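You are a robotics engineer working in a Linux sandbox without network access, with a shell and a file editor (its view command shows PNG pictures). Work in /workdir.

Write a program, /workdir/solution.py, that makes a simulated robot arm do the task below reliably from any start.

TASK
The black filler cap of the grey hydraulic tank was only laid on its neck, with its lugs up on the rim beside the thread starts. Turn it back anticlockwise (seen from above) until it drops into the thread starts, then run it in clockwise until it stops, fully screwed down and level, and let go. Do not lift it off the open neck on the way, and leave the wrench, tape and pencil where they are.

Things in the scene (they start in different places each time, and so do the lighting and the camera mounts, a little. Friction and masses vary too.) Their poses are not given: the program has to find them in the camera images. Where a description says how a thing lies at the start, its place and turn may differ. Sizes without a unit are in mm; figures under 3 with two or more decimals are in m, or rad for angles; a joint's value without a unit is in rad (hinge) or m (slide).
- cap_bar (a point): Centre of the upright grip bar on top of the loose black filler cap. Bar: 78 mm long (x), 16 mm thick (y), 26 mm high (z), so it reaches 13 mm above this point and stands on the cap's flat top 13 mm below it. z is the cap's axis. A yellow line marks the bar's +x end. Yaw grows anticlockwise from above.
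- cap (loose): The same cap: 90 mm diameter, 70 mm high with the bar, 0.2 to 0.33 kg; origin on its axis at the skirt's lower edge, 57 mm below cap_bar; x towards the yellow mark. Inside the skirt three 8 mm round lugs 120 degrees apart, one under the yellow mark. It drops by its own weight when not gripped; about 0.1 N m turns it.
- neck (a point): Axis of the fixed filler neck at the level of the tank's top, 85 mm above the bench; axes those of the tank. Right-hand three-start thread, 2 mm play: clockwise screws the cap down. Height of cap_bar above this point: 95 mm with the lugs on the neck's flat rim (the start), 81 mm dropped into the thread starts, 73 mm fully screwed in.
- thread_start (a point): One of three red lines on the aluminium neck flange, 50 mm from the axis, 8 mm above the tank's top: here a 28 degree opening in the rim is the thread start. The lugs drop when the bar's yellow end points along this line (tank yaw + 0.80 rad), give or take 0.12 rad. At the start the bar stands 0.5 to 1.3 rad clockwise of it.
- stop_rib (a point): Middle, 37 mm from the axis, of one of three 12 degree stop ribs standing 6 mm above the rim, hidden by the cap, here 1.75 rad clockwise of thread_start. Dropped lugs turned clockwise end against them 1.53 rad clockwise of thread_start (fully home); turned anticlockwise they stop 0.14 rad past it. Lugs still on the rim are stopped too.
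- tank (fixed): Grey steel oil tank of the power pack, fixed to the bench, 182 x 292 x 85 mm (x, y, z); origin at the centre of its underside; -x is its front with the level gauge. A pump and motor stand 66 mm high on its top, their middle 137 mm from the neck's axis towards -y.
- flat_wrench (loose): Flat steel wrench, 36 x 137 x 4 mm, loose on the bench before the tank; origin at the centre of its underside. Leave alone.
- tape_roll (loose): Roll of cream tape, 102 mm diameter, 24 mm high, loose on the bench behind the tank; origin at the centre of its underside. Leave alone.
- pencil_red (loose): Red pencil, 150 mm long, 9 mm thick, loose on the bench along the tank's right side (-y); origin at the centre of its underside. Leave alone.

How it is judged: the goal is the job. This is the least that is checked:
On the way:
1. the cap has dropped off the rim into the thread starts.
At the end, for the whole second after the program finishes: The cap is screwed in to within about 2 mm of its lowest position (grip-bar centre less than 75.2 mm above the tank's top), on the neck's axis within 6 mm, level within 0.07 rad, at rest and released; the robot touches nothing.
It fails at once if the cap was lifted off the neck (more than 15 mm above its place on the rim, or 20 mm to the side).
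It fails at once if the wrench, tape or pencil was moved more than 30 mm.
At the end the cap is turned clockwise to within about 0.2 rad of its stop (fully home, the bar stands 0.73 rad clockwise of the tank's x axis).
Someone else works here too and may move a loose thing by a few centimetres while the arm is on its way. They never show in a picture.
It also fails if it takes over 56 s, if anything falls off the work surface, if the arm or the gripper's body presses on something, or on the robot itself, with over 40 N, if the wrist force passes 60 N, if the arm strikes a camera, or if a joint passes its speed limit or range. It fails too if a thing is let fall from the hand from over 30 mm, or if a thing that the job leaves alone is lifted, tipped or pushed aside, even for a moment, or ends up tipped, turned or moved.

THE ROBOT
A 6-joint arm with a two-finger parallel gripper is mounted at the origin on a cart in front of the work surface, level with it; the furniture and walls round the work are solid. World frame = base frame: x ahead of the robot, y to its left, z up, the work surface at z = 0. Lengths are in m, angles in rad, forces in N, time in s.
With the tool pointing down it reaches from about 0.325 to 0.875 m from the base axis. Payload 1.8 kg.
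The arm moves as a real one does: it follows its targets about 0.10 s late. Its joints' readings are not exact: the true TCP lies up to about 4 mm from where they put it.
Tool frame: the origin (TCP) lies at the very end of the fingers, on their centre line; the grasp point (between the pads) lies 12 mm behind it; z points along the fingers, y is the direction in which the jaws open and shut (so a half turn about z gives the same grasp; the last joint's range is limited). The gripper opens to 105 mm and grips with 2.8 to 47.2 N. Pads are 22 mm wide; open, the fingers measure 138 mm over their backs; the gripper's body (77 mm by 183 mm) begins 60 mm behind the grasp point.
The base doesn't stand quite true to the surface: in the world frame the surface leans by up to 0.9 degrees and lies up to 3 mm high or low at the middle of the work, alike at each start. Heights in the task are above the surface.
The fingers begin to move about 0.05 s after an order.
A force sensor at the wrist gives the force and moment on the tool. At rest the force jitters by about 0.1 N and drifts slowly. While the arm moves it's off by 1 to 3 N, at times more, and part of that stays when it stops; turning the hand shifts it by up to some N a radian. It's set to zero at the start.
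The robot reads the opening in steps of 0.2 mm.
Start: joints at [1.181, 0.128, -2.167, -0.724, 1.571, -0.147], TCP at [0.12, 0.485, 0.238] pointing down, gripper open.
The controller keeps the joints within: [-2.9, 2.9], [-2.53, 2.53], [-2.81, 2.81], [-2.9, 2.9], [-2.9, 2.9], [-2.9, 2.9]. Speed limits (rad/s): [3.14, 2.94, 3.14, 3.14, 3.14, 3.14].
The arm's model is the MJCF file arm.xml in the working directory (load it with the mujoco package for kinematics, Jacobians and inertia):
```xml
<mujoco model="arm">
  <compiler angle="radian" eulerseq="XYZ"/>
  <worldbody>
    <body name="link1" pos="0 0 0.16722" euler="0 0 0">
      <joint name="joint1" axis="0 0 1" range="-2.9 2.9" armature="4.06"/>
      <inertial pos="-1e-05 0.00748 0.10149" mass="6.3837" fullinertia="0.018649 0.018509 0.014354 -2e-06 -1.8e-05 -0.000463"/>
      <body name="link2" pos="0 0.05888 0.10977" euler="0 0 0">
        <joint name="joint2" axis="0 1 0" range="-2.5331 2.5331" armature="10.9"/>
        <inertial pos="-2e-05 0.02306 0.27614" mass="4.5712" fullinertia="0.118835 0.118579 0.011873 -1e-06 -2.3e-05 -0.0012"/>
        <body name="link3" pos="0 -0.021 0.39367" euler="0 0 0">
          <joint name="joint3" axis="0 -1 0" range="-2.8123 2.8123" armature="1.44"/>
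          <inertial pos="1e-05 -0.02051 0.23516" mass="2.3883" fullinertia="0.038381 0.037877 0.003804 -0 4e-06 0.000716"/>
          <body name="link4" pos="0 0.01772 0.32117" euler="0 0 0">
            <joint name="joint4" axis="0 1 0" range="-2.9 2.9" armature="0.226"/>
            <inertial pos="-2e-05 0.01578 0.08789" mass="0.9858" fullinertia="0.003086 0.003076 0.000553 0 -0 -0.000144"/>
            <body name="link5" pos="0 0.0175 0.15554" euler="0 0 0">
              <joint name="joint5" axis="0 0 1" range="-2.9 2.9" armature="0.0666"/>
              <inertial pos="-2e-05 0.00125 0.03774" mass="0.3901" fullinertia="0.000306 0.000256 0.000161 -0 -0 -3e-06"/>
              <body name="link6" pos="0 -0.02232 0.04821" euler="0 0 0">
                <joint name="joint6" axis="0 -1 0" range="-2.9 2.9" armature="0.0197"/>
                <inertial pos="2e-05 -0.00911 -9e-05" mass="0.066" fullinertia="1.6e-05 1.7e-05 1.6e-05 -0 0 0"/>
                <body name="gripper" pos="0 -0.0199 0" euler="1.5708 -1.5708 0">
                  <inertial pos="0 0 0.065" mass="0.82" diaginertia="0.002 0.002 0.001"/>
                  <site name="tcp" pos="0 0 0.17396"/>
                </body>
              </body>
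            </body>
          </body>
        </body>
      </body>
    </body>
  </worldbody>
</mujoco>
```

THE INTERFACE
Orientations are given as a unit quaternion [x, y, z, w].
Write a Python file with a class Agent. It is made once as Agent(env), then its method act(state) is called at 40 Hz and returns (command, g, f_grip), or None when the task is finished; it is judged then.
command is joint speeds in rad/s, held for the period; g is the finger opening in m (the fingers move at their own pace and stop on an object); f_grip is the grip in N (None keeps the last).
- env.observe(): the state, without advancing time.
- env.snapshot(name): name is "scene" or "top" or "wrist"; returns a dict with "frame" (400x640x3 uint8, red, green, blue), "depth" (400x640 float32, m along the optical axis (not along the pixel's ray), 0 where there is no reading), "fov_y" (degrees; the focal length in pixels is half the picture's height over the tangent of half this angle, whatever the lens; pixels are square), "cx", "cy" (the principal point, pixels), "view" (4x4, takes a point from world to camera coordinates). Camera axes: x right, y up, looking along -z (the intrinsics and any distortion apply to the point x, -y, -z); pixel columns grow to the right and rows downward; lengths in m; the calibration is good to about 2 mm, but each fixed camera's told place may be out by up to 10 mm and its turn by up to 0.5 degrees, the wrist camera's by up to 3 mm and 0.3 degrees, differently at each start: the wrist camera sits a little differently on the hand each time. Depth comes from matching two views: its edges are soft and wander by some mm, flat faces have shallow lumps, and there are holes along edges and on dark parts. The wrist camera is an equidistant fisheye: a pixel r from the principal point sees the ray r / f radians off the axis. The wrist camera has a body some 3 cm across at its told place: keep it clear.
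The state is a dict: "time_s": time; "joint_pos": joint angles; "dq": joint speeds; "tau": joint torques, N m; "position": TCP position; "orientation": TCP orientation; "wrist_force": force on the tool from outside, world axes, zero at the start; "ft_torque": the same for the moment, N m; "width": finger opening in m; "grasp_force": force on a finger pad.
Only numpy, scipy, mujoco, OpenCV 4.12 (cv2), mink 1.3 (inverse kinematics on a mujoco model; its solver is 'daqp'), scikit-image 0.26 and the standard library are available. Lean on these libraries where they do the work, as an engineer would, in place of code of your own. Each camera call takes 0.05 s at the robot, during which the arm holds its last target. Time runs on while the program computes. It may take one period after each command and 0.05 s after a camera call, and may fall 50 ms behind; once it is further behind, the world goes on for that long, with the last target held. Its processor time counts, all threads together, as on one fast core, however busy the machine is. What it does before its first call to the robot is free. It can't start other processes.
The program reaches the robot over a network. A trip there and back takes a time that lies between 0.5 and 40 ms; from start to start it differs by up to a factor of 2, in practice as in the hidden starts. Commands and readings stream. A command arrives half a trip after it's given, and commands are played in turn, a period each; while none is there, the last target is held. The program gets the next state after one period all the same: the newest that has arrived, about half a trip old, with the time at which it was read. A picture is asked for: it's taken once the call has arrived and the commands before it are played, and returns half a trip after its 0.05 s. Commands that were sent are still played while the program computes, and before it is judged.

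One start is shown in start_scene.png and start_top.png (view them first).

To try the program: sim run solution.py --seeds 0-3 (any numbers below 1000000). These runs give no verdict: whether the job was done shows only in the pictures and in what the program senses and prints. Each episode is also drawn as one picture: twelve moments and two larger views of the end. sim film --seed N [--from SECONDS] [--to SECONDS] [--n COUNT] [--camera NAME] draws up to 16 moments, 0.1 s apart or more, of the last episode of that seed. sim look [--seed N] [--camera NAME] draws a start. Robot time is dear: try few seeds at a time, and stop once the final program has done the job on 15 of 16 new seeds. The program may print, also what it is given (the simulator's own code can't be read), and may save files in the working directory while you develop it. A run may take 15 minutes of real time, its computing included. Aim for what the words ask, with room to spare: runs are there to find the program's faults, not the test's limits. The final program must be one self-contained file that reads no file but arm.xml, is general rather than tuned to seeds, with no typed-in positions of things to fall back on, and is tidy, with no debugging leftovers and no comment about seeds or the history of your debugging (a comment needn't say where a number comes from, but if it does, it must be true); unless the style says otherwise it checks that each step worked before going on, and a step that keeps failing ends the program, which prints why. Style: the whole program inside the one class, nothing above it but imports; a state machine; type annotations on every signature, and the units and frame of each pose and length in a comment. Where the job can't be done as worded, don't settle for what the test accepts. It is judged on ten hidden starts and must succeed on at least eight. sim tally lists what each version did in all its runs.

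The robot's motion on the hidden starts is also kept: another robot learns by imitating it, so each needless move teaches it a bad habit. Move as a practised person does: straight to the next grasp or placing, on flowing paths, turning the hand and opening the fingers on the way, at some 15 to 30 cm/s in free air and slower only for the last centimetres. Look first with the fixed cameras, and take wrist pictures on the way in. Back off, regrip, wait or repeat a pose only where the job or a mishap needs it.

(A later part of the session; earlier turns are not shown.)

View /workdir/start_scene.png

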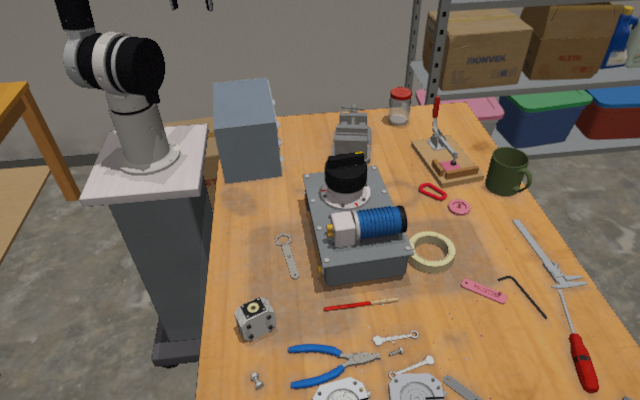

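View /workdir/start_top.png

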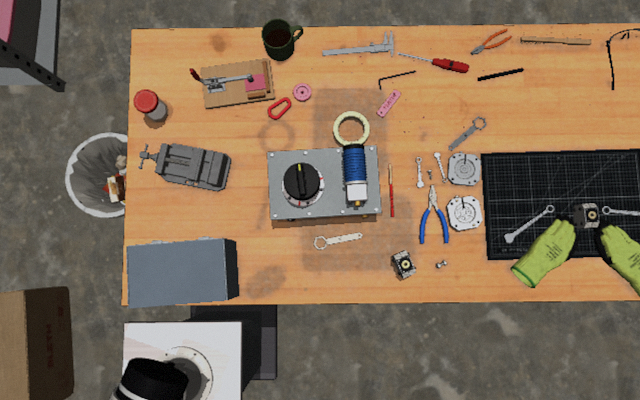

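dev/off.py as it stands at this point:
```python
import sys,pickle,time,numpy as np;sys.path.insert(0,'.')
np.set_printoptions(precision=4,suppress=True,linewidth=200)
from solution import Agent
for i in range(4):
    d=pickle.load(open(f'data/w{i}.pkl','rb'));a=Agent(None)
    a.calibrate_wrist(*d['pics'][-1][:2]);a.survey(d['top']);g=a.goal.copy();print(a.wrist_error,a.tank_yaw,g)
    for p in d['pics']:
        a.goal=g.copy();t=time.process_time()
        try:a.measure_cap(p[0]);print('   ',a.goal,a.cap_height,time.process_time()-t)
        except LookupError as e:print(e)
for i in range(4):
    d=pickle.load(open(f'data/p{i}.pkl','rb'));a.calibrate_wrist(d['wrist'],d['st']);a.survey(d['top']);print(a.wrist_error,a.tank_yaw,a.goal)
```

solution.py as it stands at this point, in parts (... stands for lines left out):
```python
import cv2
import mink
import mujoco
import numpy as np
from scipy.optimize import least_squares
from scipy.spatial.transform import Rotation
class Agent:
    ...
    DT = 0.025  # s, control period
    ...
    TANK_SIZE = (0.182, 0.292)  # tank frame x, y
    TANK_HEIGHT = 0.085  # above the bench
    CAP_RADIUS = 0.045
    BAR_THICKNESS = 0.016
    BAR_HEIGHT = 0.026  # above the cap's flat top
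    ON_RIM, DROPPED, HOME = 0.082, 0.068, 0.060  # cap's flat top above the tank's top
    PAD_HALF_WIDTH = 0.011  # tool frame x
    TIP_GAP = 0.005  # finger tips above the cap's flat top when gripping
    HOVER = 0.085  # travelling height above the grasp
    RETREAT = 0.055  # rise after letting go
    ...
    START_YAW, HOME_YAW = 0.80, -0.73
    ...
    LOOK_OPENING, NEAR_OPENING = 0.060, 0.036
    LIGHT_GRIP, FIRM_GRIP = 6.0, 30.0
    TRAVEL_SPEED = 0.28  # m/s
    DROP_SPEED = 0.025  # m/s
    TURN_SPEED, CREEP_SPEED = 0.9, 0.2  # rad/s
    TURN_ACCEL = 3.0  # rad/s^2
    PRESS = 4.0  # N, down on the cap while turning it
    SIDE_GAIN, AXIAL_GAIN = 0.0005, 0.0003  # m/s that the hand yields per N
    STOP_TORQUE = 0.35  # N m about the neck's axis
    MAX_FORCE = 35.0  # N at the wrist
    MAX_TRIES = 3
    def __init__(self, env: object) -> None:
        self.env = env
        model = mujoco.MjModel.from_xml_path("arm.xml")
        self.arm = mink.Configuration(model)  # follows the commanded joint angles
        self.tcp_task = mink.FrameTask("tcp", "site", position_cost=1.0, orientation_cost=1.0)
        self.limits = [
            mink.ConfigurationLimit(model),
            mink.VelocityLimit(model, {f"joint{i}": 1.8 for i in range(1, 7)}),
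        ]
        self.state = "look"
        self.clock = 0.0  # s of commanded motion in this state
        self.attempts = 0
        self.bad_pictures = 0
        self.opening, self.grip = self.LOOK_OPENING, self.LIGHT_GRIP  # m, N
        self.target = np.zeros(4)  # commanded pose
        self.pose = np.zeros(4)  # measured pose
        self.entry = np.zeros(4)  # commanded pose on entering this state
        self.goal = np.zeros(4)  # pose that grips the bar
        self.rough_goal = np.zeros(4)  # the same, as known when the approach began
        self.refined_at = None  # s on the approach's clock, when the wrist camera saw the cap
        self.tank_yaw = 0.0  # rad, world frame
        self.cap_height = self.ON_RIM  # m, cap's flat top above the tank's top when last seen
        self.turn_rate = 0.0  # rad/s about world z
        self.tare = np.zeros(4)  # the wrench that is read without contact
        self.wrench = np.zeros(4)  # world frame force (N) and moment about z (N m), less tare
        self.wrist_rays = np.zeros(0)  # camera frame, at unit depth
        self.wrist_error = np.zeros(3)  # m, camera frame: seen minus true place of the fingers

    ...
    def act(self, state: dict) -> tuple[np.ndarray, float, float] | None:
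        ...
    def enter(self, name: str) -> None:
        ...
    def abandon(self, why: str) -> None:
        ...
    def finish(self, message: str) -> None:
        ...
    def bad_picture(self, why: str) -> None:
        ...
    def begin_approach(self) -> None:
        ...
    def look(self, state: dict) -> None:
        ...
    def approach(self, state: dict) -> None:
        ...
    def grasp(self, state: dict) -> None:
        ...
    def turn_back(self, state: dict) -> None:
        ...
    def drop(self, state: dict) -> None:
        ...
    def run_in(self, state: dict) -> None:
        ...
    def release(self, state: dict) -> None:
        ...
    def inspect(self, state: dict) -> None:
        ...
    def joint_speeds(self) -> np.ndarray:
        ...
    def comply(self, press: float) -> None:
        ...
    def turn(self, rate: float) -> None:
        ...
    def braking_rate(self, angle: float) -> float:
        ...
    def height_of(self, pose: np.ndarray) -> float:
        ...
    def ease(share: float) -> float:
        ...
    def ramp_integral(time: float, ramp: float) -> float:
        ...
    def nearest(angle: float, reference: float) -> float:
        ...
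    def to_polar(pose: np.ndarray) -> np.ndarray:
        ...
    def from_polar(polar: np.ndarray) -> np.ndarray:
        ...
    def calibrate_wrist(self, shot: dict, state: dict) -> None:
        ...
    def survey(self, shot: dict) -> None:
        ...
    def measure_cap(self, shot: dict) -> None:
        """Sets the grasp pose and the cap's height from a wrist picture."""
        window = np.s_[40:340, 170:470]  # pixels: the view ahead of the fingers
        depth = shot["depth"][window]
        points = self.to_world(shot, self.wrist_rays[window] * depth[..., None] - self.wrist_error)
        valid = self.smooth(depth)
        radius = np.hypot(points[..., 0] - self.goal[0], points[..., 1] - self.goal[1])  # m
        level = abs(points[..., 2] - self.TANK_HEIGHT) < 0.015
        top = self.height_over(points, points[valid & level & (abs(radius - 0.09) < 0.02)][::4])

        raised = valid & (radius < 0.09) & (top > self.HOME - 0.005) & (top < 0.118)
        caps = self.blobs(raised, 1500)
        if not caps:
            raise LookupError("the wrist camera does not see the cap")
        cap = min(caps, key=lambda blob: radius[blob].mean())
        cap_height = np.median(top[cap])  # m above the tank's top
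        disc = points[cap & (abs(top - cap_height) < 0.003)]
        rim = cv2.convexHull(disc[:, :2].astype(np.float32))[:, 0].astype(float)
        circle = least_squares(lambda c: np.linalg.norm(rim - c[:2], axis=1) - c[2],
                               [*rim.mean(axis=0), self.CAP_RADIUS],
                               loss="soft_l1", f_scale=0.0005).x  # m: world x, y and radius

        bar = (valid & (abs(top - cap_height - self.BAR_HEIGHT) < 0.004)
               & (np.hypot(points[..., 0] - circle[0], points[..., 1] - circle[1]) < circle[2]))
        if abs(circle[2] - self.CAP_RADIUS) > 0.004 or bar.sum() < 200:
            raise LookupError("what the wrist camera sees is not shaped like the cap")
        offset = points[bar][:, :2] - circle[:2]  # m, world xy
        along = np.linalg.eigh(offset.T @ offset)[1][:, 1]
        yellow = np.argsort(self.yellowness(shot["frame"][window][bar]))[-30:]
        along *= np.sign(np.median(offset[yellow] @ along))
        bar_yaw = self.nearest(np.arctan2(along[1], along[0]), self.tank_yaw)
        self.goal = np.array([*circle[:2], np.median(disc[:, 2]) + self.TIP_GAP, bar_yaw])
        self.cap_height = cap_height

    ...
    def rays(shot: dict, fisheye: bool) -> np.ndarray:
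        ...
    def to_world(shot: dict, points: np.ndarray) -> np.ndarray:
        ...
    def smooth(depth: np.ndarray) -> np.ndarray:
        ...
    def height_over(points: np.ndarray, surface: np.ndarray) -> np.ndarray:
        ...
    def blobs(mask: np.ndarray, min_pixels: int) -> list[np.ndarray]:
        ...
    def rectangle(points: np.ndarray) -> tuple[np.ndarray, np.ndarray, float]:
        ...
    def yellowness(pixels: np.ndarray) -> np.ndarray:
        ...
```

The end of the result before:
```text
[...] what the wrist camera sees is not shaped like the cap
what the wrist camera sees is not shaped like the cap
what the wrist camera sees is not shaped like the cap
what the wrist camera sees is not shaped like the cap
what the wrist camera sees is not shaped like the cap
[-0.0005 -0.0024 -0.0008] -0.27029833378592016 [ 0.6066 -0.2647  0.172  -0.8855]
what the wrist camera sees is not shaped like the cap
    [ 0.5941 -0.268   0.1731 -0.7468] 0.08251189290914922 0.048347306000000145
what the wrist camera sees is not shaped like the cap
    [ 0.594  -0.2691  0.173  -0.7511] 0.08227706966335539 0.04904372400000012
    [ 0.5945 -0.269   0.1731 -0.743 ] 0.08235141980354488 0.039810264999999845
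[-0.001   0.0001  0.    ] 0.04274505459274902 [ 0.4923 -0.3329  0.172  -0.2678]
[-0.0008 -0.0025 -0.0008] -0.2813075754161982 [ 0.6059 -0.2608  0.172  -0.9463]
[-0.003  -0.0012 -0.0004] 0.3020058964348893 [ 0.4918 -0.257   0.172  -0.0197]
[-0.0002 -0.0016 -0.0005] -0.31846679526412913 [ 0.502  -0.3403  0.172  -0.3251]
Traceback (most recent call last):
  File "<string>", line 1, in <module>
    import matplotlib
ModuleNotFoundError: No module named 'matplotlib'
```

```bash
cd /workdir; python - <<'E'
s=open('solution.py').read()
old=s[s.index("        window = np.s_[40:340"):s.index("        rim = cv2.convexHull")]
new='''        window = np.s_[40:340:2, 170:470:2]  # pixels: the view ahead of the fingers
        depth = shot["depth"][window]
        points = self.to_world(shot, self.wrist_rays[window] * depth[..., None] - self.wrist_error)
        valid = self.smooth(shot["depth"])[window]
        radius = np.hypot(points[..., 0] - self.goal[0], points[..., 1] - self.goal[1])  # m
        level = abs(points[..., 2] - self.TANK_HEIGHT) < 0.015
        top = self.height_over(points, points[valid & level & (abs(radius - 0.09) < 0.02)])

        raised = valid & (radius < 0.075) & (top > self.HOME - 0.005) & (top < 0.118)
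        if raised.sum() < 400:
            raise LookupError("the wrist camera does not see the cap")
        middle = np.median(points[raised], axis=0)  # m, world frame
        raised &= np.hypot(points[..., 0] - middle[0], points[..., 1] - middle[1]) < 0.065
        cap_height = np.percentile(top[raised], 35)  # m above the tank's top
        disc = points[raised & (abs(top - cap_height) < 0.003)]
        cap_height = np.median(top[raised & (abs(top - cap_height) < 0.003)])
'''
s=s.replace(old,new).replace("bar.sum() < 200","bar.sum() < 60").replace("[-30:]","[-12:]")
s=s.replace('''        cap_height = np.percentile(top[raised], 35)  # m above the tank's top
        disc = points[raised & (abs(top - cap_height) < 0.003)]
        cap_height = np.median(top[raised & (abs(top - cap_height) < 0.003)])
''','''        flat = raised & (abs(top - np.median(top[raised])) < 0.003)
        disc, cap_height = points[flat], np.median(top[flat])  # m: world frame; above the tank
''')
s=s.replace("        self.env = env\n","        self.env = env\n        cv2.setNumThreads(1)\n")
open('solution.py','w').write(s)
E
python dev/off.py
```

```text
[-0.0008  0.0002  0.0001] 0.051157506100740324 [ 0.493  -0.3308  0.172  -0.3526]
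    [ 0.4903 -0.3209  0.1738 -0.3309] 0.08165233174077297 0.04418675299999997
    [ 0.4904 -0.3221  0.1739 -0.3157] 0.08185176550292539 0.031217814999999982
    [ 0.4903 -0.3225  0.1739 -0.3356] 0.08184952734672858 0.01886903300000009
    [ 0.4906 -0.3227  0.1739 -0.3179] 0.0817927649434944 0.030966594999999986
    [ 0.4906 -0.3233  0.1738 -0.3149] 0.08176893771665844 0.03054241499999999
[-0.0031 -0.0011 -0.0004] 0.31007460874755655 [ 0.4918 -0.2588  0.172   0.0563]
    [ 0.4924 -0.2708  0.1735  0.1233] 0.08177030279915574 0.023626237999999855
    [ 0.4927 -0.2724  0.1734  0.1165] 0.081729300357286 0.018710773000000014
    [ 0.4928 -0.273   0.1733  0.1316] 0.08170458949667359 0.030377485000000037
    [ 0.4932 -0.2727  0.1732  0.1253] 0.0816818143585747 0.030407975000000143
    [ 0.4936 -0.2728  0.1733  0.1323] 0.08172280835329801 0.03183487600000001
[-0.001   0.0002  0.0001] -0.2974134415826164 [ 0.546  -0.2907  0.172  -0.7674]
    [ 0.5476 -0.2932  0.1703 -0.6648] 0.08185201854368782 0.030959815000000113
    [ 0.5476 -0.2939  0.1703 -0.6645] 0.08193113570962737 0.030165907999999853
    [ 0.5476 -0.2951  0.1702 -0.6565] 0.08196965849782967 0.01932154999999991
    [ 0.5479 -0.2949  0.1702 -0.6699] 0.08192198316289147 0.03158442500000014
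    [ 0.548  -0.295   0.1704 -0.6416] 0.08195543144643296 0.03042256700000001
[-0.0005 -0.0024 -0.0008] -0.27029833378592016 [ 0.6066 -0.2647  0.172  -0.8855]
    [ 0.5928 -0.2667  0.1734  2.4331] 0.08197572765030889 0.019384231000000085
    [ 0.5933 -0.2685  0.1731 -0.7374] 0.08199275838623446 0.018371112999999717
    [ 0.594  -0.2691  0.1729 -0.7454] 0.08191376305801326 0.03022572400000012
    [ 0.5945 -0.2693  0.173  -0.7523] 0.0819637126367853 0.01630543899999992
    [ 0.5947 -0.2689  0.1731 -0.7395] 0.08197896200217678 0.029053192999999755
[-0.001   0.0001  0.    ] 0.04274505459274902 [ 0.4923 -0.3329  0.172  -0.2678]
[-0.0008 -0.0025 -0.0008] -0.2813075754161982 [ 0.6059 -0.2608  0.172  -0.9463]
[-0.003  -0.0012 -0.0004] 0.3020058964348893 [ 0.4918 -0.257   0.172  -0.0197]
[-0.0002 -0.0016 -0.0005] -0.31846679526412913 [ 0.502  -0.3403  0.172  -0.3251]
```

```bash
cd /workdir; python - <<'E'
s=open('solution.py').read()
old=s[s.index("        yellow = np.argsort"):s.index("        self.goal = np.array([*circle")]
new='''        # Between the stops the yellow end is always within a quarter turn of the tank's x axis.
        bar_yaw = self.nearest(2 * np.arctan2(along[1], along[0]), 2 * self.tank_yaw) / 2
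'''
s=s.replace(old,new)
open('solution.py','w').write(s)
E
cat > dev/go.sh <<'E'
cd /workdir; cat solution.py dev/tail.py > dev/trial.py; sim run dev/trial.py --seeds $1
E
cat > dev/lg.py <<'E'
import sys,pickle,glob,os,numpy as np
np.set_printoptions(suppress=True,linewidth=200)
f=sys.argv[1] if sys.argv[1]!='-' else max(glob.glob('data/r*'),key=os.path.getmtime);step=int(sys.argv[2])
L=[l for l in pickle.load(open(f,'rb'))['log'] if l['state'] not in('look','approach')];g=L[0]['goal']
for l in L[::step]:
    s=l['st'];print(f"{s['time_s']:.2f} {l['state']:9s}",'tgt',(1e3*(l['target']-g)[:3]).round(1),'pos',(1e3*(l['pose']-g)[:3]).round(1),f"yaw {l['target'][3]-l['tank']:.3f} {l['pose'][3]-l['tank']:.3f}",'F',l['w'][:3].round(1),f"Tz {l['w'][3]:.2f}",s['ft_torque'][:2].round(2),f"w {s['width']*1e3:.1f} {s['grasp_force']:.1f}")
E
bash dev/go.sh 0; python dev/lg.py - 2
```

```text
seed 0: ran (13.22 s)
  peaks (forces smoothed over 0.04 s; joint_speed as a share of its limit): {'wrist_N': 22.43, 'joint_speed': 0.29}
  printed:
    0.00 look->approach cpu 0.133 goal [ 0.502  -0.3403  0.172  -0.3251] pose [0.12   0.4848 0.2376 1.328 ] h 0.1476 rel 1.646 [0. 0. 0. 0.]
    4.24 approach->approach cpu 0.016 goal [ 0.4934 -0.3396  0.1734 -0.2546] pose [ 0.5342 -0.2785  0.2603 -0.2263] h 0.1687 rel 0.092 [ 6.14 -9.21  0.59 -0.09]
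    5.61 approach->grasp cpu 0.000 goal [ 0.4934 -0.3396  0.1734 -0.2546] pose [ 0.4938 -0.3397  0.1747 -0.2541] h 0.0830 rel 0.064 [ 5.72 -8.43  0.03 -0.1 ]
    5.86 grasp->turn_back cpu 0.000 goal [ 0.4934 -0.3396  0.1734 -0.2546] pose [ 0.4941 -0.34    0.1741 -0.254 ] h 0.0824 rel 0.064 [-0.23 -0.77  0.42 -0.02]
    6.98 turn_back->drop cpu 0.001 goal [ 0.4934 -0.3396  0.1734 -0.2546] pose [ 0.4935 -0.3394  0.1733  0.4327] h 0.0816 rel 0.751 [-0.66  4.57 -1.82  0.05]
    8.21 drop->run_in cpu 0.002 goal [ 0.4934 -0.3396  0.1734 -0.2546] pose [ 0.4929 -0.3388  0.16    0.4793] h 0.0684 rel 0.798 [-1.61  5.45  4.48  0.07]
    10.93 run_in->release cpu 0.000 goal [ 0.4934 -0.3396  0.1734 -0.2546] pose [ 0.492  -0.3431  0.1518 -1.079 ] h 0.0602 rel -0.761 [-4.26 -8.33  6.09  0.42]
    11.83 release->inspect cpu 0.000 goal [ 0.4934 -0.3396  0.1734 -0.2546] pose [ 0.4903 -0.3485  0.2016 -1.1162] h 0.1100 rel -0.798 [-3.64 -5.47 -0.01 -0.04]
    The cap is screwed down: -0.3 mm and -0.00 rad from home
    11.86 inspect->done cpu 0.015 goal [ 0.4915 -0.3424  0.1514 -1.0529] pose [ 0.4904 -0.3486  0.2035 -1.1162] h 0.1118 rel -0.798 [-3.77 -5.46  0.16 -0.05]
    data/r2752912325.pkl tank -0.318 cal [-0.2 -1.7 -0.5]
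seed 0 drawn, picture: /workdir/pics/film_9_0.png
1 run
5.63 grasp     tgt [-0. -0. -0.] pos [ 0.4 -0.1  0.8] yaw 0.064 0.064 F [ 2.8 -4.2 -0. ] Tz -0.05 [-0.3  -0.19] w 36.0 0.0
5.68 grasp     tgt [-0. -0. -0.] pos [ 0.5 -0.1  0.4] yaw 0.064 0.064 F [ 0.8 -1.1  0. ] Tz -0.01 [-0.31 -0.19] w 35.3 0.0
5.73 grasp     tgt [-0. -0. -0.] pos [ 0.6 -0.2  0.5] yaw 0.064 0.064 F [ 0.3 -0.3  0.2] Tz 0.00 [-0.31 -0.21] w 29.5 0.0
5.78 grasp     tgt [ 0. -0.  0.] pos [ 0.6 -0.3  0.6] yaw 0.064 0.064 F [ 0.2 -0.3  0. ] Tz -0.01 [-0.31 -0.2 ] w 21.3 0.0
5.83 grasp     tgt [ 0. -0.  0.] pos [ 0.6 -0.3  0.7] yaw 0.064 0.064 F [-0.1 -0.4  0.3] Tz -0.01 [-0.4  -0.09] w 16.0 6.0
5.88 turn_back tgt [-0. -0. -0.] pos [ 0.6 -0.3  0.7] yaw 0.066 0.065 F [-0.3 -1.   0.5] Tz -0.01 [-0.46 -0.11] w 15.8 30.0
5.93 turn_back tgt [-0.  -0.1 -0.1] pos [ 0.6 -0.4  0.7] yaw 0.075 0.064 F [-0.3 -1.   0.4] Tz -0.01 [-0.47 -0.11] w 15.8 30.0
5.98 turn_back tgt [-0.  -0.1 -0.1] pos [ 0.6 -0.4  0.7] yaw 0.092 0.066 F [-0.3 -1.   0.5] Tz -0.02 [-0.46 -0.12] w 15.8 30.0
6.03 turn_back tgt [-0.  -0.1 -0.2] pos [ 0.6 -0.3  0.7] yaw 0.116 0.074 F [-0.2 -0.8  0.5] Tz -0.03 [-0.43 -0.11] w 15.8 30.0
6.08 turn_back tgt [-0.  -0.1 -0.2] pos [ 0.6 -0.4  0.7] yaw 0.148 0.088 F [-0.2 -0.5  0.4] Tz -0.03 [-0.4  -0.14] w 15.8 30.0
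6.13 turn_back tgt [-0.  -0.1 -0.3] pos [ 0.6 -0.3  0.7] yaw 0.188 0.109 F [-0.2 -0.4  0.4] Tz -0.03 [-0.35 -0.17] w 15.8 30.0
6.18 turn_back tgt [-0.  -0.1 -0.3] pos [ 0.6 -0.3  0.7] yaw 0.233 0.137 F [ 0.  -0.1  0.7] Tz -0.03 [-0.26 -0.26] w 15.8 30.0
6.23 turn_back tgt [-0.  -0.1 -0.4] pos [ 0.7 -0.3  0.7] yaw 0.278 0.172 F [0.  0.1 0.6] Tz -0.02 [-0.21 -0.27] w 15.8 30.0
6.28 turn_back tgt [-0.  -0.1 -0.4] pos [ 0.7 -0.3  0.7] yaw 0.323 0.213 F [-0.2  0.5  0.6] Tz -0.02 [-0.21 -0.28] w 15.8 30.0
6.33 turn_back tgt [-0.  -0.1 -0.5] pos [ 0.7 -0.3  0.7] yaw 0.368 0.256 F [-0.1  0.7  0.8] Tz -0.01 [-0.21 -0.27] w 15.8 30.0
6.38 turn_back tgt [-0.  -0.1 -0.5] pos [ 0.7 -0.4  0.7] yaw 0.413 0.300 F [0.3 1.1 0.7] Tz -0.01 [-0.2  -0.29] w 15.8 30.0
6.43 turn_back tgt [-0.  -0.1 -0.6] pos [ 0.7 -0.3  0.7] yaw 0.458 0.344 F [0.1 1.5 0.6] Tz -0.01 [-0.22 -0.28] w 15.8 30.0
6.48 turn_back tgt [-0.  -0.  -0.6] pos [ 0.7 -0.3  0.7] yaw 0.503 0.389 F [0.  1.7 0.7] Tz -0.00 [-0.21 -0.27] w 15.8 30.0
6.53 turn_back tgt [-0.   0.  -0.7] pos [ 0.7 -0.3  0.7] yaw 0.548 0.434 F [-0.4  1.8  0.5] Tz 0.01 [-0.19 -0.27] w 15.8 30.0
6.58 turn_back tgt [-0.   0.1 -0.8] pos [ 0.7 -0.4  0.8] yaw 0.590 0.479 F [-0.4  2.1 -0.8] Tz 0.01 [-0.19 -0.23] w 15.8 30.0
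6.63 turn_back tgt [-0.1  0.1 -0.8] pos [ 0.8 -0.4  0.8] yaw 0.629 0.524 F [-0.2  2.8 -1.1] Tz 0.02 [-0.19 -0.24] w 15.8 30.0
6.68 turn_back tgt [-0.   0.2 -0.9] pos [ 0.7 -0.4  0.7] yaw 0.664 0.567 F [ 0.6  3.1 -1.3] Tz 0.05 [-0.19 -0.22] w 15.8 30.0
6.73 turn_back tgt [-0.   0.3 -1. ] pos [ 0.4 -0.1  0.3] yaw 0.695 0.607 F [ 0.1  3.4 -1.8] Tz 0.04 [-0.17 -0.17] w 15.8 30.0
6.78 turn_back tgt [-0.   0.4 -1.1] pos [ 0.1  0.1 -0. ] yaw 0.722 0.643 F [-0.5  3.6 -2.1] Tz 0.04 [-0.16 -0.17] w 15.8 30.0
6.83 turn_back tgt [-0.   0.5 -1.2] pos [ 0.   0.2 -0.1] yaw 0.745 0.676 F [-0.3  3.8 -2. ] Tz 0.05 [-0.13 -0.18] w 15.8 30.0
6.88 turn_back tgt [-0.1  0.6 -1.3] pos [-0.   0.3 -0.2] yaw 0.764 0.705 F [-0.3  4.2 -1.7] Tz 0.05 [-0.11 -0.22] w 15.8 30.0
6.93 turn_back tgt [-0.1  0.7 -1.4] pos [-0.1  0.3 -0.3] yaw 0.780 0.730 F [-0.6  4.6 -1.8] Tz 0.05 [-0.12 -0.17] w 15.8 30.0
6.98 turn_back tgt [-0.1  0.8 -1.4] pos [ 0.   0.2 -0.1] yaw 0.790 0.751 F [-0.7  4.6 -1.8] Tz 0.05 [-0.13 -0.21] w 15.8 30.0
7.03 drop      tgt [-0.1  0.9 -2.8] pos [ 0.   0.3 -0.1] yaw 0.795 0.768 F [-0.5  4.4 -2. ] Tz 0.05 [-0.13 -0.19] w 15.8 30.0
7.08 drop      tgt [-0.1  1.  -4.1] pos [-0.   0.2 -0.1] yaw 0.798 0.781 F [-0.7  4.7 -2.1] Tz 0.05 [-0.1  -0.16] w 15.8 30.0
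7.13 drop      tgt [-0.1  1.2 -5.5] pos [ 0.1  0.1 -0.4] yaw 0.799 0.789 F [-0.9  5.  -1.7] Tz 0.06 [-0.12 -0.17] w 15.8 30.0
7.18 drop      tgt [-0.2  1.3 -6.8] pos [ 0.2  0.1 -1.3] yaw 0.799 0.794 F [-0.9  5.2 -1.5] Tz 0.05 [-0.12 -0.18] w 15.8 30.0
7.23 drop      tgt [-0.2  1.4 -8.1] pos [ 0.1  0.2 -2.9] yaw 0.800 0.796 F [-0.8  5.3 -1.9] Tz 0.05 [-0.11 -0.17] w 15.8 30.0
7.28 drop      tgt [-0.2  1.6 -9.5] pos [-0.1  0.3 -4.8] yaw 0.800 0.797 F [-0.7  5.1 -2.1] Tz 0.04 [-0.09 -0.17] w 15.8 30.0
7.33 drop      tgt [ -0.2   1.7 -10.5] pos [-0.2  0.5 -6.6] yaw 0.800 0.798 F [-0.7  4.9 -2.3] Tz 0.05 [-0.13 -0.17] w 15.8 30.0
7.38 drop      tgt [ -0.2   1.8 -11.4] pos [-0.3  0.5 -8.2] yaw 0.800 0.798 F [-0.7  4.8 -2.1] Tz 0.05 [-0.12 -0.17] w 15.8 30.0
7.43 drop      tgt [ -0.3   1.9 -12. ] pos [-0.4  0.6 -9.5] yaw 0.800 0.798 F [-0.8  5.  -2.1] Tz 0.05 [-0.13 -0.17] w 15.8 30.0
7.48 drop      tgt [ -0.3   2.1 -12.5] pos [ -0.5   0.7 -10.6] yaw 0.800 0.798 F [-0.7  5.  -2.3] Tz 0.05 [-0.11 -0.17] w 15.8 30.0
7.53 drop      tgt [ -0.3   2.2 -12.8] pos [ -0.5   0.7 -11.3] yaw 0.800 0.798 F [-0.6  5.1 -2.3] Tz 0.05 [-0.11 -0.18] w 15.8 30.0
7.58 drop      tgt [ -0.3   2.3 -13.1] pos [ -0.6   0.7 -11.8] yaw 0.800 0.798 F [-0.5  5.1 -2.2] Tz 0.05 [-0.1  -0.18] w 15.8 30.0
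7.63 drop      tgt [ -0.3   2.4 -13.4] pos [ -0.6   0.7 -12. ] yaw 0.800 0.798 F [-0.6  5.  -2.2] Tz 0.04 [-0.09 -0.19] w 15.8 30.0
7.68 drop      tgt [ -0.3   2.6 -13.6] pos [ -0.6   0.8 -12.2] yaw 0.800 0.798 F [-0.7  5.1 -2.1] Tz 0.05 [-0.11 -0.18] w 15.8 30.0
7.73 drop      tgt [ -0.3   2.7 -13.9] pos [ -0.6   0.8 -12.3] yaw 0.800 0.798 F [-0.6  5.2 -2.1] Tz 0.04 [-0.1  -0.19] w 15.8 30.0
7.78 drop      tgt [ -0.4   2.8 -14.1] pos [ -0.6   0.8 -12.5] yaw 0.800 0.798 F [-0.5  5.2 -2.2] Tz 0.05 [-0.1  -0.16] w 15.8 30.0
7.83 drop      tgt [ -0.4   2.9 -14.3] pos [ -0.7   0.9 -12.6] yaw 0.800 0.798 F [-0.6  5.1 -2.1] Tz 0.04 [-0.1  -0.19] w 15.8 30.0
7.88 drop      tgt [ -0.4   3.1 -14.6] pos [ -0.8   1.  -12.9] yaw 0.800 0.798 F [-0.5  5.  -2. ] Tz 0.06 [-0.09 -0.17] w 15.8 30.0
7.93 drop      tgt [ -0.4   3.2 -14.8] pos [ -0.8   1.  -13.1] yaw 0.800 0.798 F [-0.6  5.2 -1.6] Tz 0.04 [-0.11 -0.18] w 15.8 30.0
7.98 drop      tgt [ -0.4   3.3 -15. ] pos [ -0.7   0.9 -13.2] yaw 0.800 0.798 F [-0.8  5.1 -0.8] Tz 0.05 [-0.04 -0.17] w 15.8 30.0
8.03 drop      tgt [ -0.4   3.5 -15.2] pos [ -0.7   0.9 -13.2] yaw 0.800 0.798 F [-1.   5.1  0.1] Tz 0.06 [-0.01 -0.17] w 15.8 30.0
8.08 drop      tgt [ -0.5   3.6 -15.4] pos [ -0.6   0.8 -13.3] yaw 0.800 0.798 F [-1.   5.3  1.2] Tz 0.07 [ 0.02 -0.14] w 15.8 30.0
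8.13 drop      tgt [ -0.5   3.7 -15.6] pos [ -0.6   0.8 -13.3] yaw 0.800 0.798 F [-1.1  5.4  2.3] Tz 0.06 [ 0.07 -0.1 ] w 15.8 30.0
8.18 drop      tgt [ -0.5   3.9 -15.8] pos [ -0.6   0.8 -13.3] yaw 0.800 0.798 F [-1.4  5.4  3.8] Tz 0.06 [ 0.11 -0.03] w 15.8 30.0
8.23 run_in    tgt [ -0.6   4.  -15.8] pos [ -0.5   0.8 -13.4] yaw 0.798 0.798 F [-1.7  4.9  5. ] Tz 0.06 [-0.15  0.01] w 15.8 30.0
8.28 run_in    tgt [ -0.6   4.1 -15.8] pos [ -0.2   1.2 -13.3] yaw 0.789 0.798 F [-1.4  4.2  5.3] Tz 0.06 [-0.23 -0.06] w 15.8 30.0
8.33 run_in    tgt [ -0.6   4.2 -15.9] pos [  0.    1.5 -13.3] yaw 0.772 0.796 F [-1.6  3.7  5.9] Tz 0.06 [-0.2 -0. ] w 15.8 30.0
8.38 run_in    tgt [ -0.7   4.3 -16. ] pos [  0.2   1.8 -13.4] yaw 0.748 0.789 F [-1.9  4.   6.6] Tz 0.08 [-0.09  0.06] w 15.8 30.0
8.43 run_in    tgt [ -0.7   4.4 -16.1] pos [  0.2   1.9 -13.4] yaw 0.716 0.776 F [-2.   4.2  7.1] Tz 0.11 [-0.05  0.04] w 15.8 30.0
8.48 run_in    tgt [ -0.8   4.5 -16.2] pos [  0.2   2.  -13.4] yaw 0.676 0.756 F [-1.9  3.5  7.2] Tz 0.13 [-0.3   0.06] w 15.8 30.0
8.53 run_in    tgt [ -0.8   4.6 -16.4] pos [  0.3   2.  -13.4] yaw 0.631 0.727 F [-1.7  3.4  6.8] Tz 0.12 [-0.36  0.05] w 15.8 30.0
8.58 run_in    tgt [ -0.9   4.6 -16.6] pos [  0.2   1.9 -13.4] yaw 0.586 0.692 F [-1.4  2.2  6.4] Tz 0.14 [-0.6   0.01] w 15.8 30.0
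8.63 run_in    tgt [ -0.9   4.6 -16.8] pos [  0.2   1.9 -13.3] yaw 0.541 0.651 F [-1.1  0.1  5.4] Tz 0.15 [-0.96  0.03] w 15.8 30.0
8.68 run_in    tgt [ -0.9   4.6 -17.1] pos [  0.2   1.8 -13.3] yaw 0.496 0.608 F [-1.1 -1.5  4.8] Tz 0.15 [-1.26  0.05] w 15.8 30.0
8.73 run_in    tgt [ -0.9   4.5 -17.3] pos [  0.3   1.7 -13.2] yaw 0.451 0.564 F [ 0.5 -3.   4.3] Tz 0.15 [-1.68 -0.32] w 15.8 30.0
8.78 run_in    tgt [ -0.9   4.5 -17.5] pos [  0.4   1.5 -13.3] yaw 0.406 0.519 F [ 1.4 -3.5  4.3] Tz 0.13 [-1.63 -0.27] w 15.8 30.0
8.83 run_in    tgt [ -0.9   4.4 -17.7] pos [  0.5   1.4 -13.5] yaw 0.361 0.474 F [ 0.2 -4.1  4.8] Tz 0.12 [-1.63 -0.17] w 15.8 30.0
8.88 run_in    tgt [ -0.9   4.3 -18. ] pos [  0.5   1.3 -13.8] yaw 0.316 0.430 F [-0.5 -4.5  5. ] Tz 0.09 [-1.7  -0.08] w 15.8 30.0
8.93 run_in    tgt [ -0.9   4.1 -18.2] pos [  0.5   1.2 -14. ] yaw 0.271 0.385 F [-0.6 -5.6  5.1] Tz 0.10 [-1.9  -0.18] w 15.8 30.0
8.98 run_in    tgt [ -0.9   4.  -18.4] pos [  0.5   1.1 -14.3] yaw 0.226 0.340 F [ 0.  -7.   4.7] Tz 0.10 [-2.12 -0.21] w 15.8 30.0
9.03 run_in    tgt [ -0.9   3.8 -18.6] pos [  0.4   1.  -14.6] yaw 0.181 0.295 F [ 0.1 -8.1  4.7] Tz 0.10 [-2.28 -0.13] w 15.8 30.0
9.08 run_in    tgt [ -0.9   3.5 -18.9] pos [  0.4   0.8 -14.8] yaw 0.136 0.250 F [ 0.5 -9.7  3.5] Tz 0.13 [-2.66 -0.42] w 15.8 30.0
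9.13 run_in    tgt [ -0.9   3.3 -19.1] pos [  0.5   0.7 -15. ] yaw 0.091 0.206 F [  1.3 -11.1   3. ] Tz 0.14 [-2.85 -0.42] w 15.8 30.0
9.18 run_in    tgt [ -0.8   3.  -19.4] pos [  0.5   0.5 -15.3] yaw 0.046 0.161 F [  1.1 -11.9   3.4] Tz 0.13 [-2.93 -0.27] w 15.8 30.0
9.23 run_in    tgt [ -0.8   2.7 -19.6] pos [  0.4   0.4 -15.6] yaw 0.001 0.116 F [  0.3 -12.6   3.4] Tz 0.12 [-3.   -0.15] w 15.8 30.0
9.28 run_in    tgt [ -0.8   2.3 -19.9] pos [  0.4   0.4 -15.9] yaw -0.044 0.072 F [  0.3 -13.4   4.1] Tz 0.13 [-3.12 -0.12] w 15.8 30.0
9.33 run_in    tgt [ -0.8   2.  -20.1] pos [  0.4   0.2 -16.2] yaw -0.089 0.027 F [ -0.  -14.3   4.4] Tz 0.15 [-3.23 -0.01] w 15.8 30.0
9.38 run_in    tgt [ -0.8   1.6 -20.3] pos [  0.4   0.  -16.4] yaw -0.134 -0.018 F [ -1.  -14.9   5.7] Tz 0.14 [-3.29  0.19] w 15.8 30.0
9.43 run_in    tgt [ -0.9   1.2 -20.5] pos [  0.4  -0.1 -16.7] yaw -0.179 -0.062 F [ -1.2 -16.    6.3] Tz 0.17 [-3.58  0.09] w 15.8 30.0
9.48 run_in    tgt [ -0.9   0.8 -20.7] pos [  0.4  -0.2 -17. ] yaw -0.224 -0.107 F [ -1.1 -17.6   6.2] Tz 0.18 [-3.79  0.04] w 15.8 30.1
9.53 run_in    tgt [ -0.9   0.3 -20.9] pos [  0.4  -0.3 -17.3] yaw -0.269 -0.151 F [ -1.5 -18.6   6.2] Tz 0.17 [-3.89  0.22] w 15.8 30.1
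9.58 run_in    tgt [ -1.   -0.2 -21.1] pos [  0.3  -0.4 -17.6] yaw -0.314 -0.196 F [ -2.6 -19.1   7.7] Tz 0.16 [-3.86  0.5 ] w 15.8 30.0
9.63 run_in    tgt [ -1.1  -0.7 -21.3] pos [  0.2  -0.5 -17.9] yaw -0.359 -0.240 F [ -3.  -20.1   8.7] Tz 0.17 [-3.99  0.58] w 15.8 30.1
9.68 run_in    tgt [ -1.2  -1.2 -21.4] pos [  0.2  -0.6 -18.2] yaw -0.404 -0.284 F [ -3.9 -21.1   9.4] Tz 0.21 [-4.14  0.71] w 15.8 30.1
9.73 run_in    tgt [ -1.3  -1.7 -21.6] pos [  0.1  -0.7 -18.5] yaw -0.448 -0.329 F [ -4.9 -21.8   9.3] Tz 0.20 [-4.32  0.79] w 15.8 30.1
9.78 run_in    tgt [ -1.4  -2.3 -21.7] pos [  0.   -0.9 -18.7] yaw -0.488 -0.373 F [ -5.3 -22.4  10.2] Tz 0.22 [-4.3   0.78] w 15.8 30.1
9.83 run_in    tgt [ -1.5  -2.8 -21.8] pos [ -0.1  -1.1 -19. ] yaw -0.525 -0.417 F [ -3.8 -21.5   9.9] Tz 0.20 [-3.92  0.17] w 15.8 30.0
9.88 run_in    tgt [ -1.6  -3.3 -21.9] pos [ -0.3  -1.3 -19.4] yaw -0.556 -0.458 F [ -3.  -20.5   9.9] Tz 0.17 [-3.56 -0.02] w 15.8 30.0
9.93 run_in    tgt [ -1.7  -3.8 -21.9] pos [ -0.5  -1.4 -19.7] yaw -0.582 -0.496 F [ -3.2 -18.1   9.8] Tz 0.13 [-2.95  0.09] w 15.8 30.0
9.98 run_in    tgt [ -1.8  -4.2 -21.9] pos [ -0.5  -1.6 -20. ] yaw -0.604 -0.529 F [ -4.4 -15.8   9.9] Tz 0.11 [-2.45  0.35] w 15.8 30.0
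10.03 run_in    tgt [ -1.9  -4.6 -21.9] pos [ -0.5  -1.7 -20.2] yaw -0.618 -0.557 F [ -4.7 -13.8  10.3] Tz 0.09 [-2.11  0.32] w 15.8 30.0
10.08 run_in    tgt [ -2.   -4.9 -21.9] pos [ -0.5  -1.8 -20.4] yaw -0.628 -0.580 F [ -4.6 -12.9  10.4] Tz 0.08 [-2.02  0.33] w 15.8 30.0
10.13 run_in    tgt [ -2.1  -5.2 -21.8] pos [ -0.5  -1.9 -20.5] yaw -0.638 -0.598 F [ -4.4 -12.5   9.8] Tz 0.07 [-1.86  0.26] w 15.8 30.0
10.18 run_in    tgt [ -2.2  -5.5 -21.8] pos [ -0.6  -2.  -20.7] yaw -0.648 -0.611 F [ -4.5 -11.7   9.4] Tz 0.05 [-1.72  0.22] w 15.8 30.0
10.23 run_in    tgt [ -2.3  -5.8 -21.8] pos [ -0.6  -2.1 -20.7] yaw -0.658 -0.623 F [ -4.6 -11.1   9. ] Tz 0.04 [-1.59  0.19] w 15.8 30.0
10.28 run_in    tgt [ -2.5  -6.1 -21.8] pos [ -0.6  -2.1 -20.8] yaw -0.668 -0.633 F [ -4.5 -10.6   8.6] Tz 0.02 [-1.43  0.15] w 15.8 30.0
10.33 run_in    tgt [ -2.6  -6.3 -21.8] pos [ -0.7  -2.2 -20.9] yaw -0.678 -0.643 F [ -4.1 -10.    8.2] Tz 0.02 [-1.29  0.1 ] w 15.8 30.0
10.38 run_in    tgt [ -2.7  -6.6 -21.7] pos [ -0.7  -2.2 -21. ] yaw -0.688 -0.653 F [-4.2 -9.3  8.1] Tz 0.01 [-1.15  0.07] w 15.8 30.0
10.43 run_in    tgt [ -2.8  -6.8 -21.7] pos [ -0.7  -2.3 -21.1] yaw -0.698 -0.663 F [-4.  -8.5  7.9] Tz -0.00 [-1.02  0.03] w 15.8 30.0
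10.48 run_in    tgt [ -2.9  -7.  -21.7] pos [ -0.7  -2.3 -21.1] yaw -0.708 -0.673 F [-3.7 -7.8  7.7] Tz -0.01 [-0.9 -0. ] w 15.8 30.0
10.53 run_in    tgt [ -3.   -7.2 -21.7] pos [ -0.8  -2.4 -21.2] yaw -0.718 -0.683 F [-3.7 -7.3  7.7] Tz -0.01 [-0.77 -0.01] w 15.8 30.0
10.58 run_in    tgt [ -3.   -7.3 -21.7] pos [ -0.8  -2.4 -21.2] yaw -0.728 -0.693 F [-3.7 -6.8  7.7] Tz -0.01 [-0.67 -0.05] w 15.8 30.0
10.63 run_in    tgt [ -3.1  -7.5 -21.7] pos [ -0.8  -2.4 -21.3] yaw -0.738 -0.703 F [-3.4 -6.7  7.5] Tz -0.00 [-0.61 -0.11] w 15.8 30.0
10.68 run_in    tgt [ -3.2  -7.7 -21.7] pos [ -0.9  -2.5 -21.3] yaw -0.748 -0.712 F [-2.9 -6.5  7.2] Tz 0.01 [-0.64 -0.18] w 15.8 30.0
10.73 run_in    tgt [ -3.3  -7.8 -21.7] pos [ -1.   -2.6 -21.4] yaw -0.758 -0.722 F [-2.8 -7.4  6.3] Tz 0.06 [-0.91 -0.24] w 15.8 30.0
10.78 run_in    tgt [ -3.4  -8.  -21.8] pos [ -1.1  -2.9 -21.4] yaw -0.768 -0.732 F [-3.1 -8.5  5.7] Tz 0.09 [-1.12 -0.24] w 15.8 30.0
10.83 run_in    tgt [ -3.4  -8.3 -21.8] pos [ -1.2  -3.2 -21.4] yaw -0.778 -0.742 F [-3.1 -9.2  5.1] Tz 0.12 [-1.27 -0.21] w 15.8 30.0
10.88 run_in    tgt [ -3.5  -8.5 -21.8] pos [ -1.3  -3.4 -21.5] yaw -0.788 -0.752 F [-3.9 -9.   5.5] Tz 0.22 [-1.15  0.1 ] w 15.8 30.0
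10.93 run_in    tgt [ -3.6  -8.7 -21.9] pos [ -1.4  -3.5 -21.5] yaw -0.798 -0.761 F [-4.3 -8.3  6.1] Tz 0.42 [-0.9   0.19] w 15.8 30.2
10.98 release   tgt [ -3.6  -8.7 -21.9] pos [ -1.5  -3.6 -21.6] yaw -0.798 -0.770 F [-4.2 -7.3  6.5] Tz 0.64 [-0.73  0.16] w 16.0 30.4
11.03 release   tgt [ -3.6  -8.7 -21.9] pos [ -1.5  -3.6 -21.7] yaw -0.798 -0.780 F [-3.5 -6.4  3.8] Tz 0.34 [-0.5  -0.11] w 16.7 0.1
11.08 release   tgt [ -3.6  -8.7 -21.9] pos [ -1.8  -3.4 -22.3] yaw -0.798 -0.785 F [-3.3 -5.5  0.8] Tz 0.05 [-0.47 -0.1 ] w 22.5 0.0
11.13 release   tgt [ -3.6  -8.7 -21.9] pos [ -2.3  -3.3 -23. ] yaw -0.798 -0.788 F [-3.4 -5.3  0. ] Tz -0.02 [-0.48 -0.08] w 30.7 0.0
11.18 release   tgt [ -3.6  -8.7 -21.1] pos [ -2.7  -3.9 -23.3] yaw -0.798 -0.790 F [-3.7 -4.9 -0.5] Tz -0.04 [-0.46 -0.07] w 39.7 0.0
11.23 release   tgt [ -3.6  -8.7 -18.8] pos [ -2.7  -5.  -22.8] yaw -0.798 -0.792 F [-3.6 -4.8 -0.4] Tz -0.04 [-0.48 -0.08] w 49.1 0.0
11.28 release   tgt [ -3.6  -8.7 -15.4] pos [ -2.9  -6.  -22.5] yaw -0.798 -0.793 F [-3.7 -5.2 -0.1] Tz -0.05 [-0.48 -0.07] w 56.1 0.0
11.33 release   tgt [ -3.6  -8.7 -11. ] pos [ -3.4  -6.5 -22.7] yaw -0.798 -0.795 F [-3.7 -5.3 -0.2] Tz -0.04 [-0.48 -0.08] w 58.7 0.0
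11.38 release   tgt [-3.6 -8.7 -5.8] pos [ -4.1  -6.6 -22.4] yaw -0.798 -0.796 F [-3.7 -5.2 -0.8] Tz -0.04 [-0.47 -0.06] w 59.6 0.0
11.43 release   tgt [-3.6 -8.7 -0.2] pos [ -4.6  -6.8 -19.9] yaw -0.798 -0.797 F [-3.4 -5.4 -1.7] Tz -0.04 [-0.47 -0.07] w 59.9 0.0
11.48 release   tgt [-3.6 -8.7  5.6] pos [ -4.5  -7.3 -14.7] yaw -0.798 -0.797 F [-3.4 -5.2 -1.8] Tz -0.04 [-0.5  -0.05] w 59.9 0.0
11.53 release   tgt [-3.6 -8.7 11.5] pos [-4.1 -7.9 -7.7] yaw -0.798 -0.798 F [-3.5 -5.4 -1.2] Tz -0.04 [-0.48 -0.09] w 60.0 0.0
11.58 release   tgt [-3.6 -8.7 17.1] pos [-3.7 -8.4 -0.2] yaw -0.798 -0.798 F [-3.7 -5.2 -0.5] Tz -0.04 [-0.48 -0.08] w 60.0 0.0
11.63 release   tgt [-3.6 -8.7 22.2] pos [-3.4 -8.7  6.8] yaw -0.798 -0.798 F [-3.7 -5.5  0.3] Tz -0.05 [-0.48 -0.07] w 60.0 0.0
11.68 release   tgt [-3.6 -8.7 26.6] pos [-3.3 -8.8 13.2] yaw -0.798 -0.798 F [-3.5 -5.7  0.5] Tz -0.04 [-0.5  -0.06] w 60.0 0.0
11.73 release   tgt [-3.6 -8.7 30.1] pos [-3.2 -8.9 18.9] yaw -0.798 -0.798 F [-3.1 -5.7  0.3] Tz -0.04 [-0.48 -0.07] w 60.0 0.0
11.78 release   tgt [-3.6 -8.7 32.3] pos [-3.2 -8.9 24. ] yaw -0.798 -0.798 F [-3.2 -5.6  0.2] Tz -0.04 [-0.47 -0.07] w 60.0 0.0
11.83 release   tgt [-3.6 -8.7 33.1] pos [-3.1 -8.9 28.2] yaw -0.798 -0.798 F [-3.6 -5.5 -0. ] Tz -0.04 [-0.49 -0.07] w 60.0 0.0
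```

View /workdir/pics/film_9_0.png

```bash
cd /workdir; cat > dev/bias.py <<'E'
import sys,pickle,glob,numpy as np
from scipy.spatial.transform import Rotation as R
np.set_printoptions(suppress=True,linewidth=200,precision=2)
for f in sorted(glob.glob('data/w*'))+glob.glob('data/r*'):
    L=pickle.load(open(f,'rb'))['log']
    S=[l[0] for l in L] if 'w' in f[5] else [l['st'] for l in L if l['state']=='approach']
    Rs=R.from_quat([s['orientation'] for s in S]).as_matrix();F=np.array([s['wrist_force'] for s in S]);T=np.array([s['ft_torque'] for s in S])
    A=(Rs-Rs[0])[:,:2,:2];b=np.linalg.lstsq(A.reshape(-1,2),F[:,:2].ravel())[0];r=F[:,:2]-A@b
    b2=np.linalg.lstsq(A[-1],F[-4:,:2].mean(0))[0]
    print(f,'b',b,b2,'res',r.std(0),'end',F[-1],r[-5:].mean(0))
    if 'r' in f[5]:
        for s,x in list(zip(S,r))[::10]:print(s['wrist_force'],x,s['ft_torque'])
        s=L[-1]['st'];Re=R.from_quat(s['orientation']).as_matrix();print('final',s['wrist_force'],(Re-Rs[0])[:2,:2]@b,(Re-Rs[0])[:2,:2]@b2,s['ft_torque'])
E
python dev/bias.py
```

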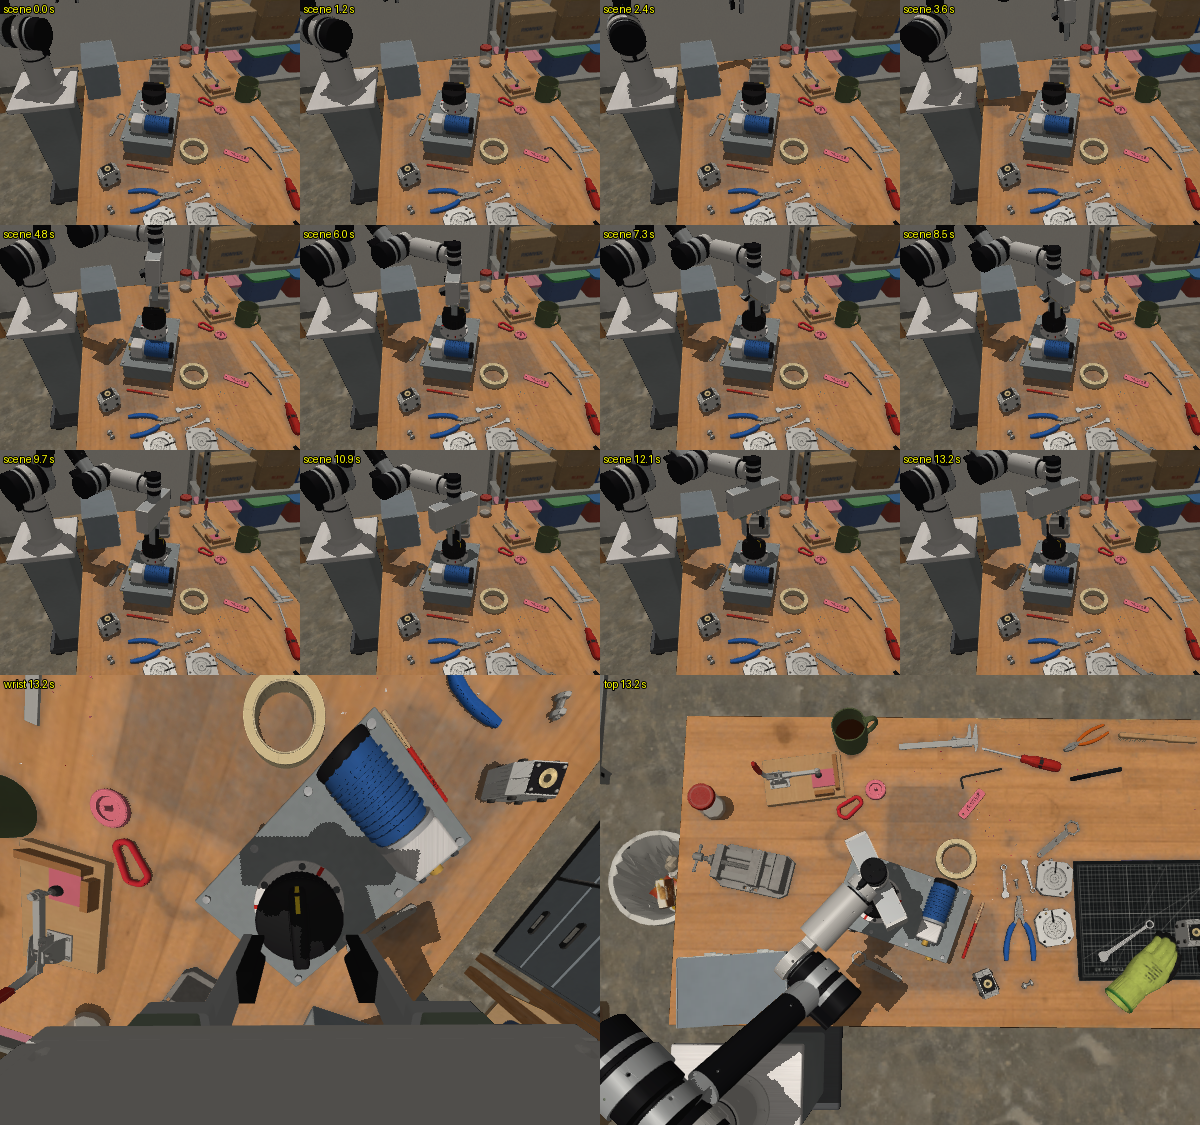

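```text
data/w0.pkl b [1.35 0.72] [1.44 0.69] res [0.53 0.47] end [ 0.4  -1.92 -0.17] [ 0.06 -0.04]
data/w1.pkl b [-3.17  3.62] [-3.21  3.77] res [0.53 0.55] end [-6.1   0.26  0.17] [-0.16 -0.06]
data/w2.pkl b [-2.6  -2.71] [-2.62 -2.62] res [0.48 0.5 ] end [0.6  4.55 0.06] [-0.12 -0.07]
data/w3.pkl b [-0.39  1.72] [-0.41  1.78] res [0.5  0.55] end [-2.16 -1.04  0.14] [-0.08 -0.05]
data/r2752912325.pkl b [ 7.28 -0.46] [ 7.21 -0.43] res [0.54 0.63] end [ 5.74 -8.28  0.01] [-0.13 -0.01]
[0.14 0.08 0.03] [0.14 0.08] [-0.    0.01  0.01]
[-0.25  0.1   0.02] [-0.25  0.1 ] [ 0.01  0.01 -0.01]
[-0.59  0.94  0.24] [-0.81  0.98] [ 0.02  0.05 -0.  ]
[-0.01 -0.51 -0.88] [-0.79 -0.32] [ 0.01 -0.    0.01]
[1.54 0.31 0.14] [0.04 0.75] [-0.01 -0.05 -0.01]
[ 2.    0.23 -0.28] [-0.21  1.02] [-0.01 -0.06 -0.02]
[ 3.28 -0.89  1.49] [0.39 0.32] [-0.05 -0.1  -0.02]
[ 4.42 -1.33  0.32] [0.92 0.37] [-0.05 -0.11 -0.03]
[ 3.32 -1.21  0.27] [-0.75  1.04] [-0.07 -0.13 -0.03]
[ 4.17 -3.18 -0.49] [-0.4  -0.33] [-0.11 -0.16 -0.04]
[ 5.01 -3.32 -0.17] [0.01 0.19] [-0.1  -0.17 -0.06]
[ 5.34 -5.04  0.6 ] [-0.02 -0.82] [-0.15 -0.17 -0.06]
[ 5.65 -4.71  0.22] [0.   0.25] [-0.19 -0.21 -0.06]
[ 5.2  -5.9   0.41] [-0.64 -0.18] [-0.18 -0.2  -0.08]
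[ 5.19 -6.47 -1.28] [-0.77  0.03] [-0.22 -0.21 -0.08]
[ 6.44 -7.06 -0.75] [0.45 0.23] [-0.24 -0.22 -0.07]
[ 5.96 -9.48 -0.47] [ 0.02 -1.41] [-0.27 -0.21 -0.09]
[ 6.62 -7.76 -0.29] [0.79 0.95] [-0.26 -0.22 -0.11]
[ 5.63 -9.7   1.19] [-0.18 -0.9 ] [-0.35 -0.2  -0.09]
[ 5.67 -8.55  0.3 ] [-0.18  0.05] [-0.3  -0.19 -0.09]
[ 5.87 -9.14 -0.27] [ 0.01 -0.58] [-0.32 -0.2  -0.09]
[ 5.37 -8.79  0.06] [-0.48 -0.23] [-0.3 -0.2 -0.1]
final [  1.75 -13.75   0.47] [  2.31 -13.52] [  2.23 -13.4 ] [-0.47 -0.07 -0.15]
```

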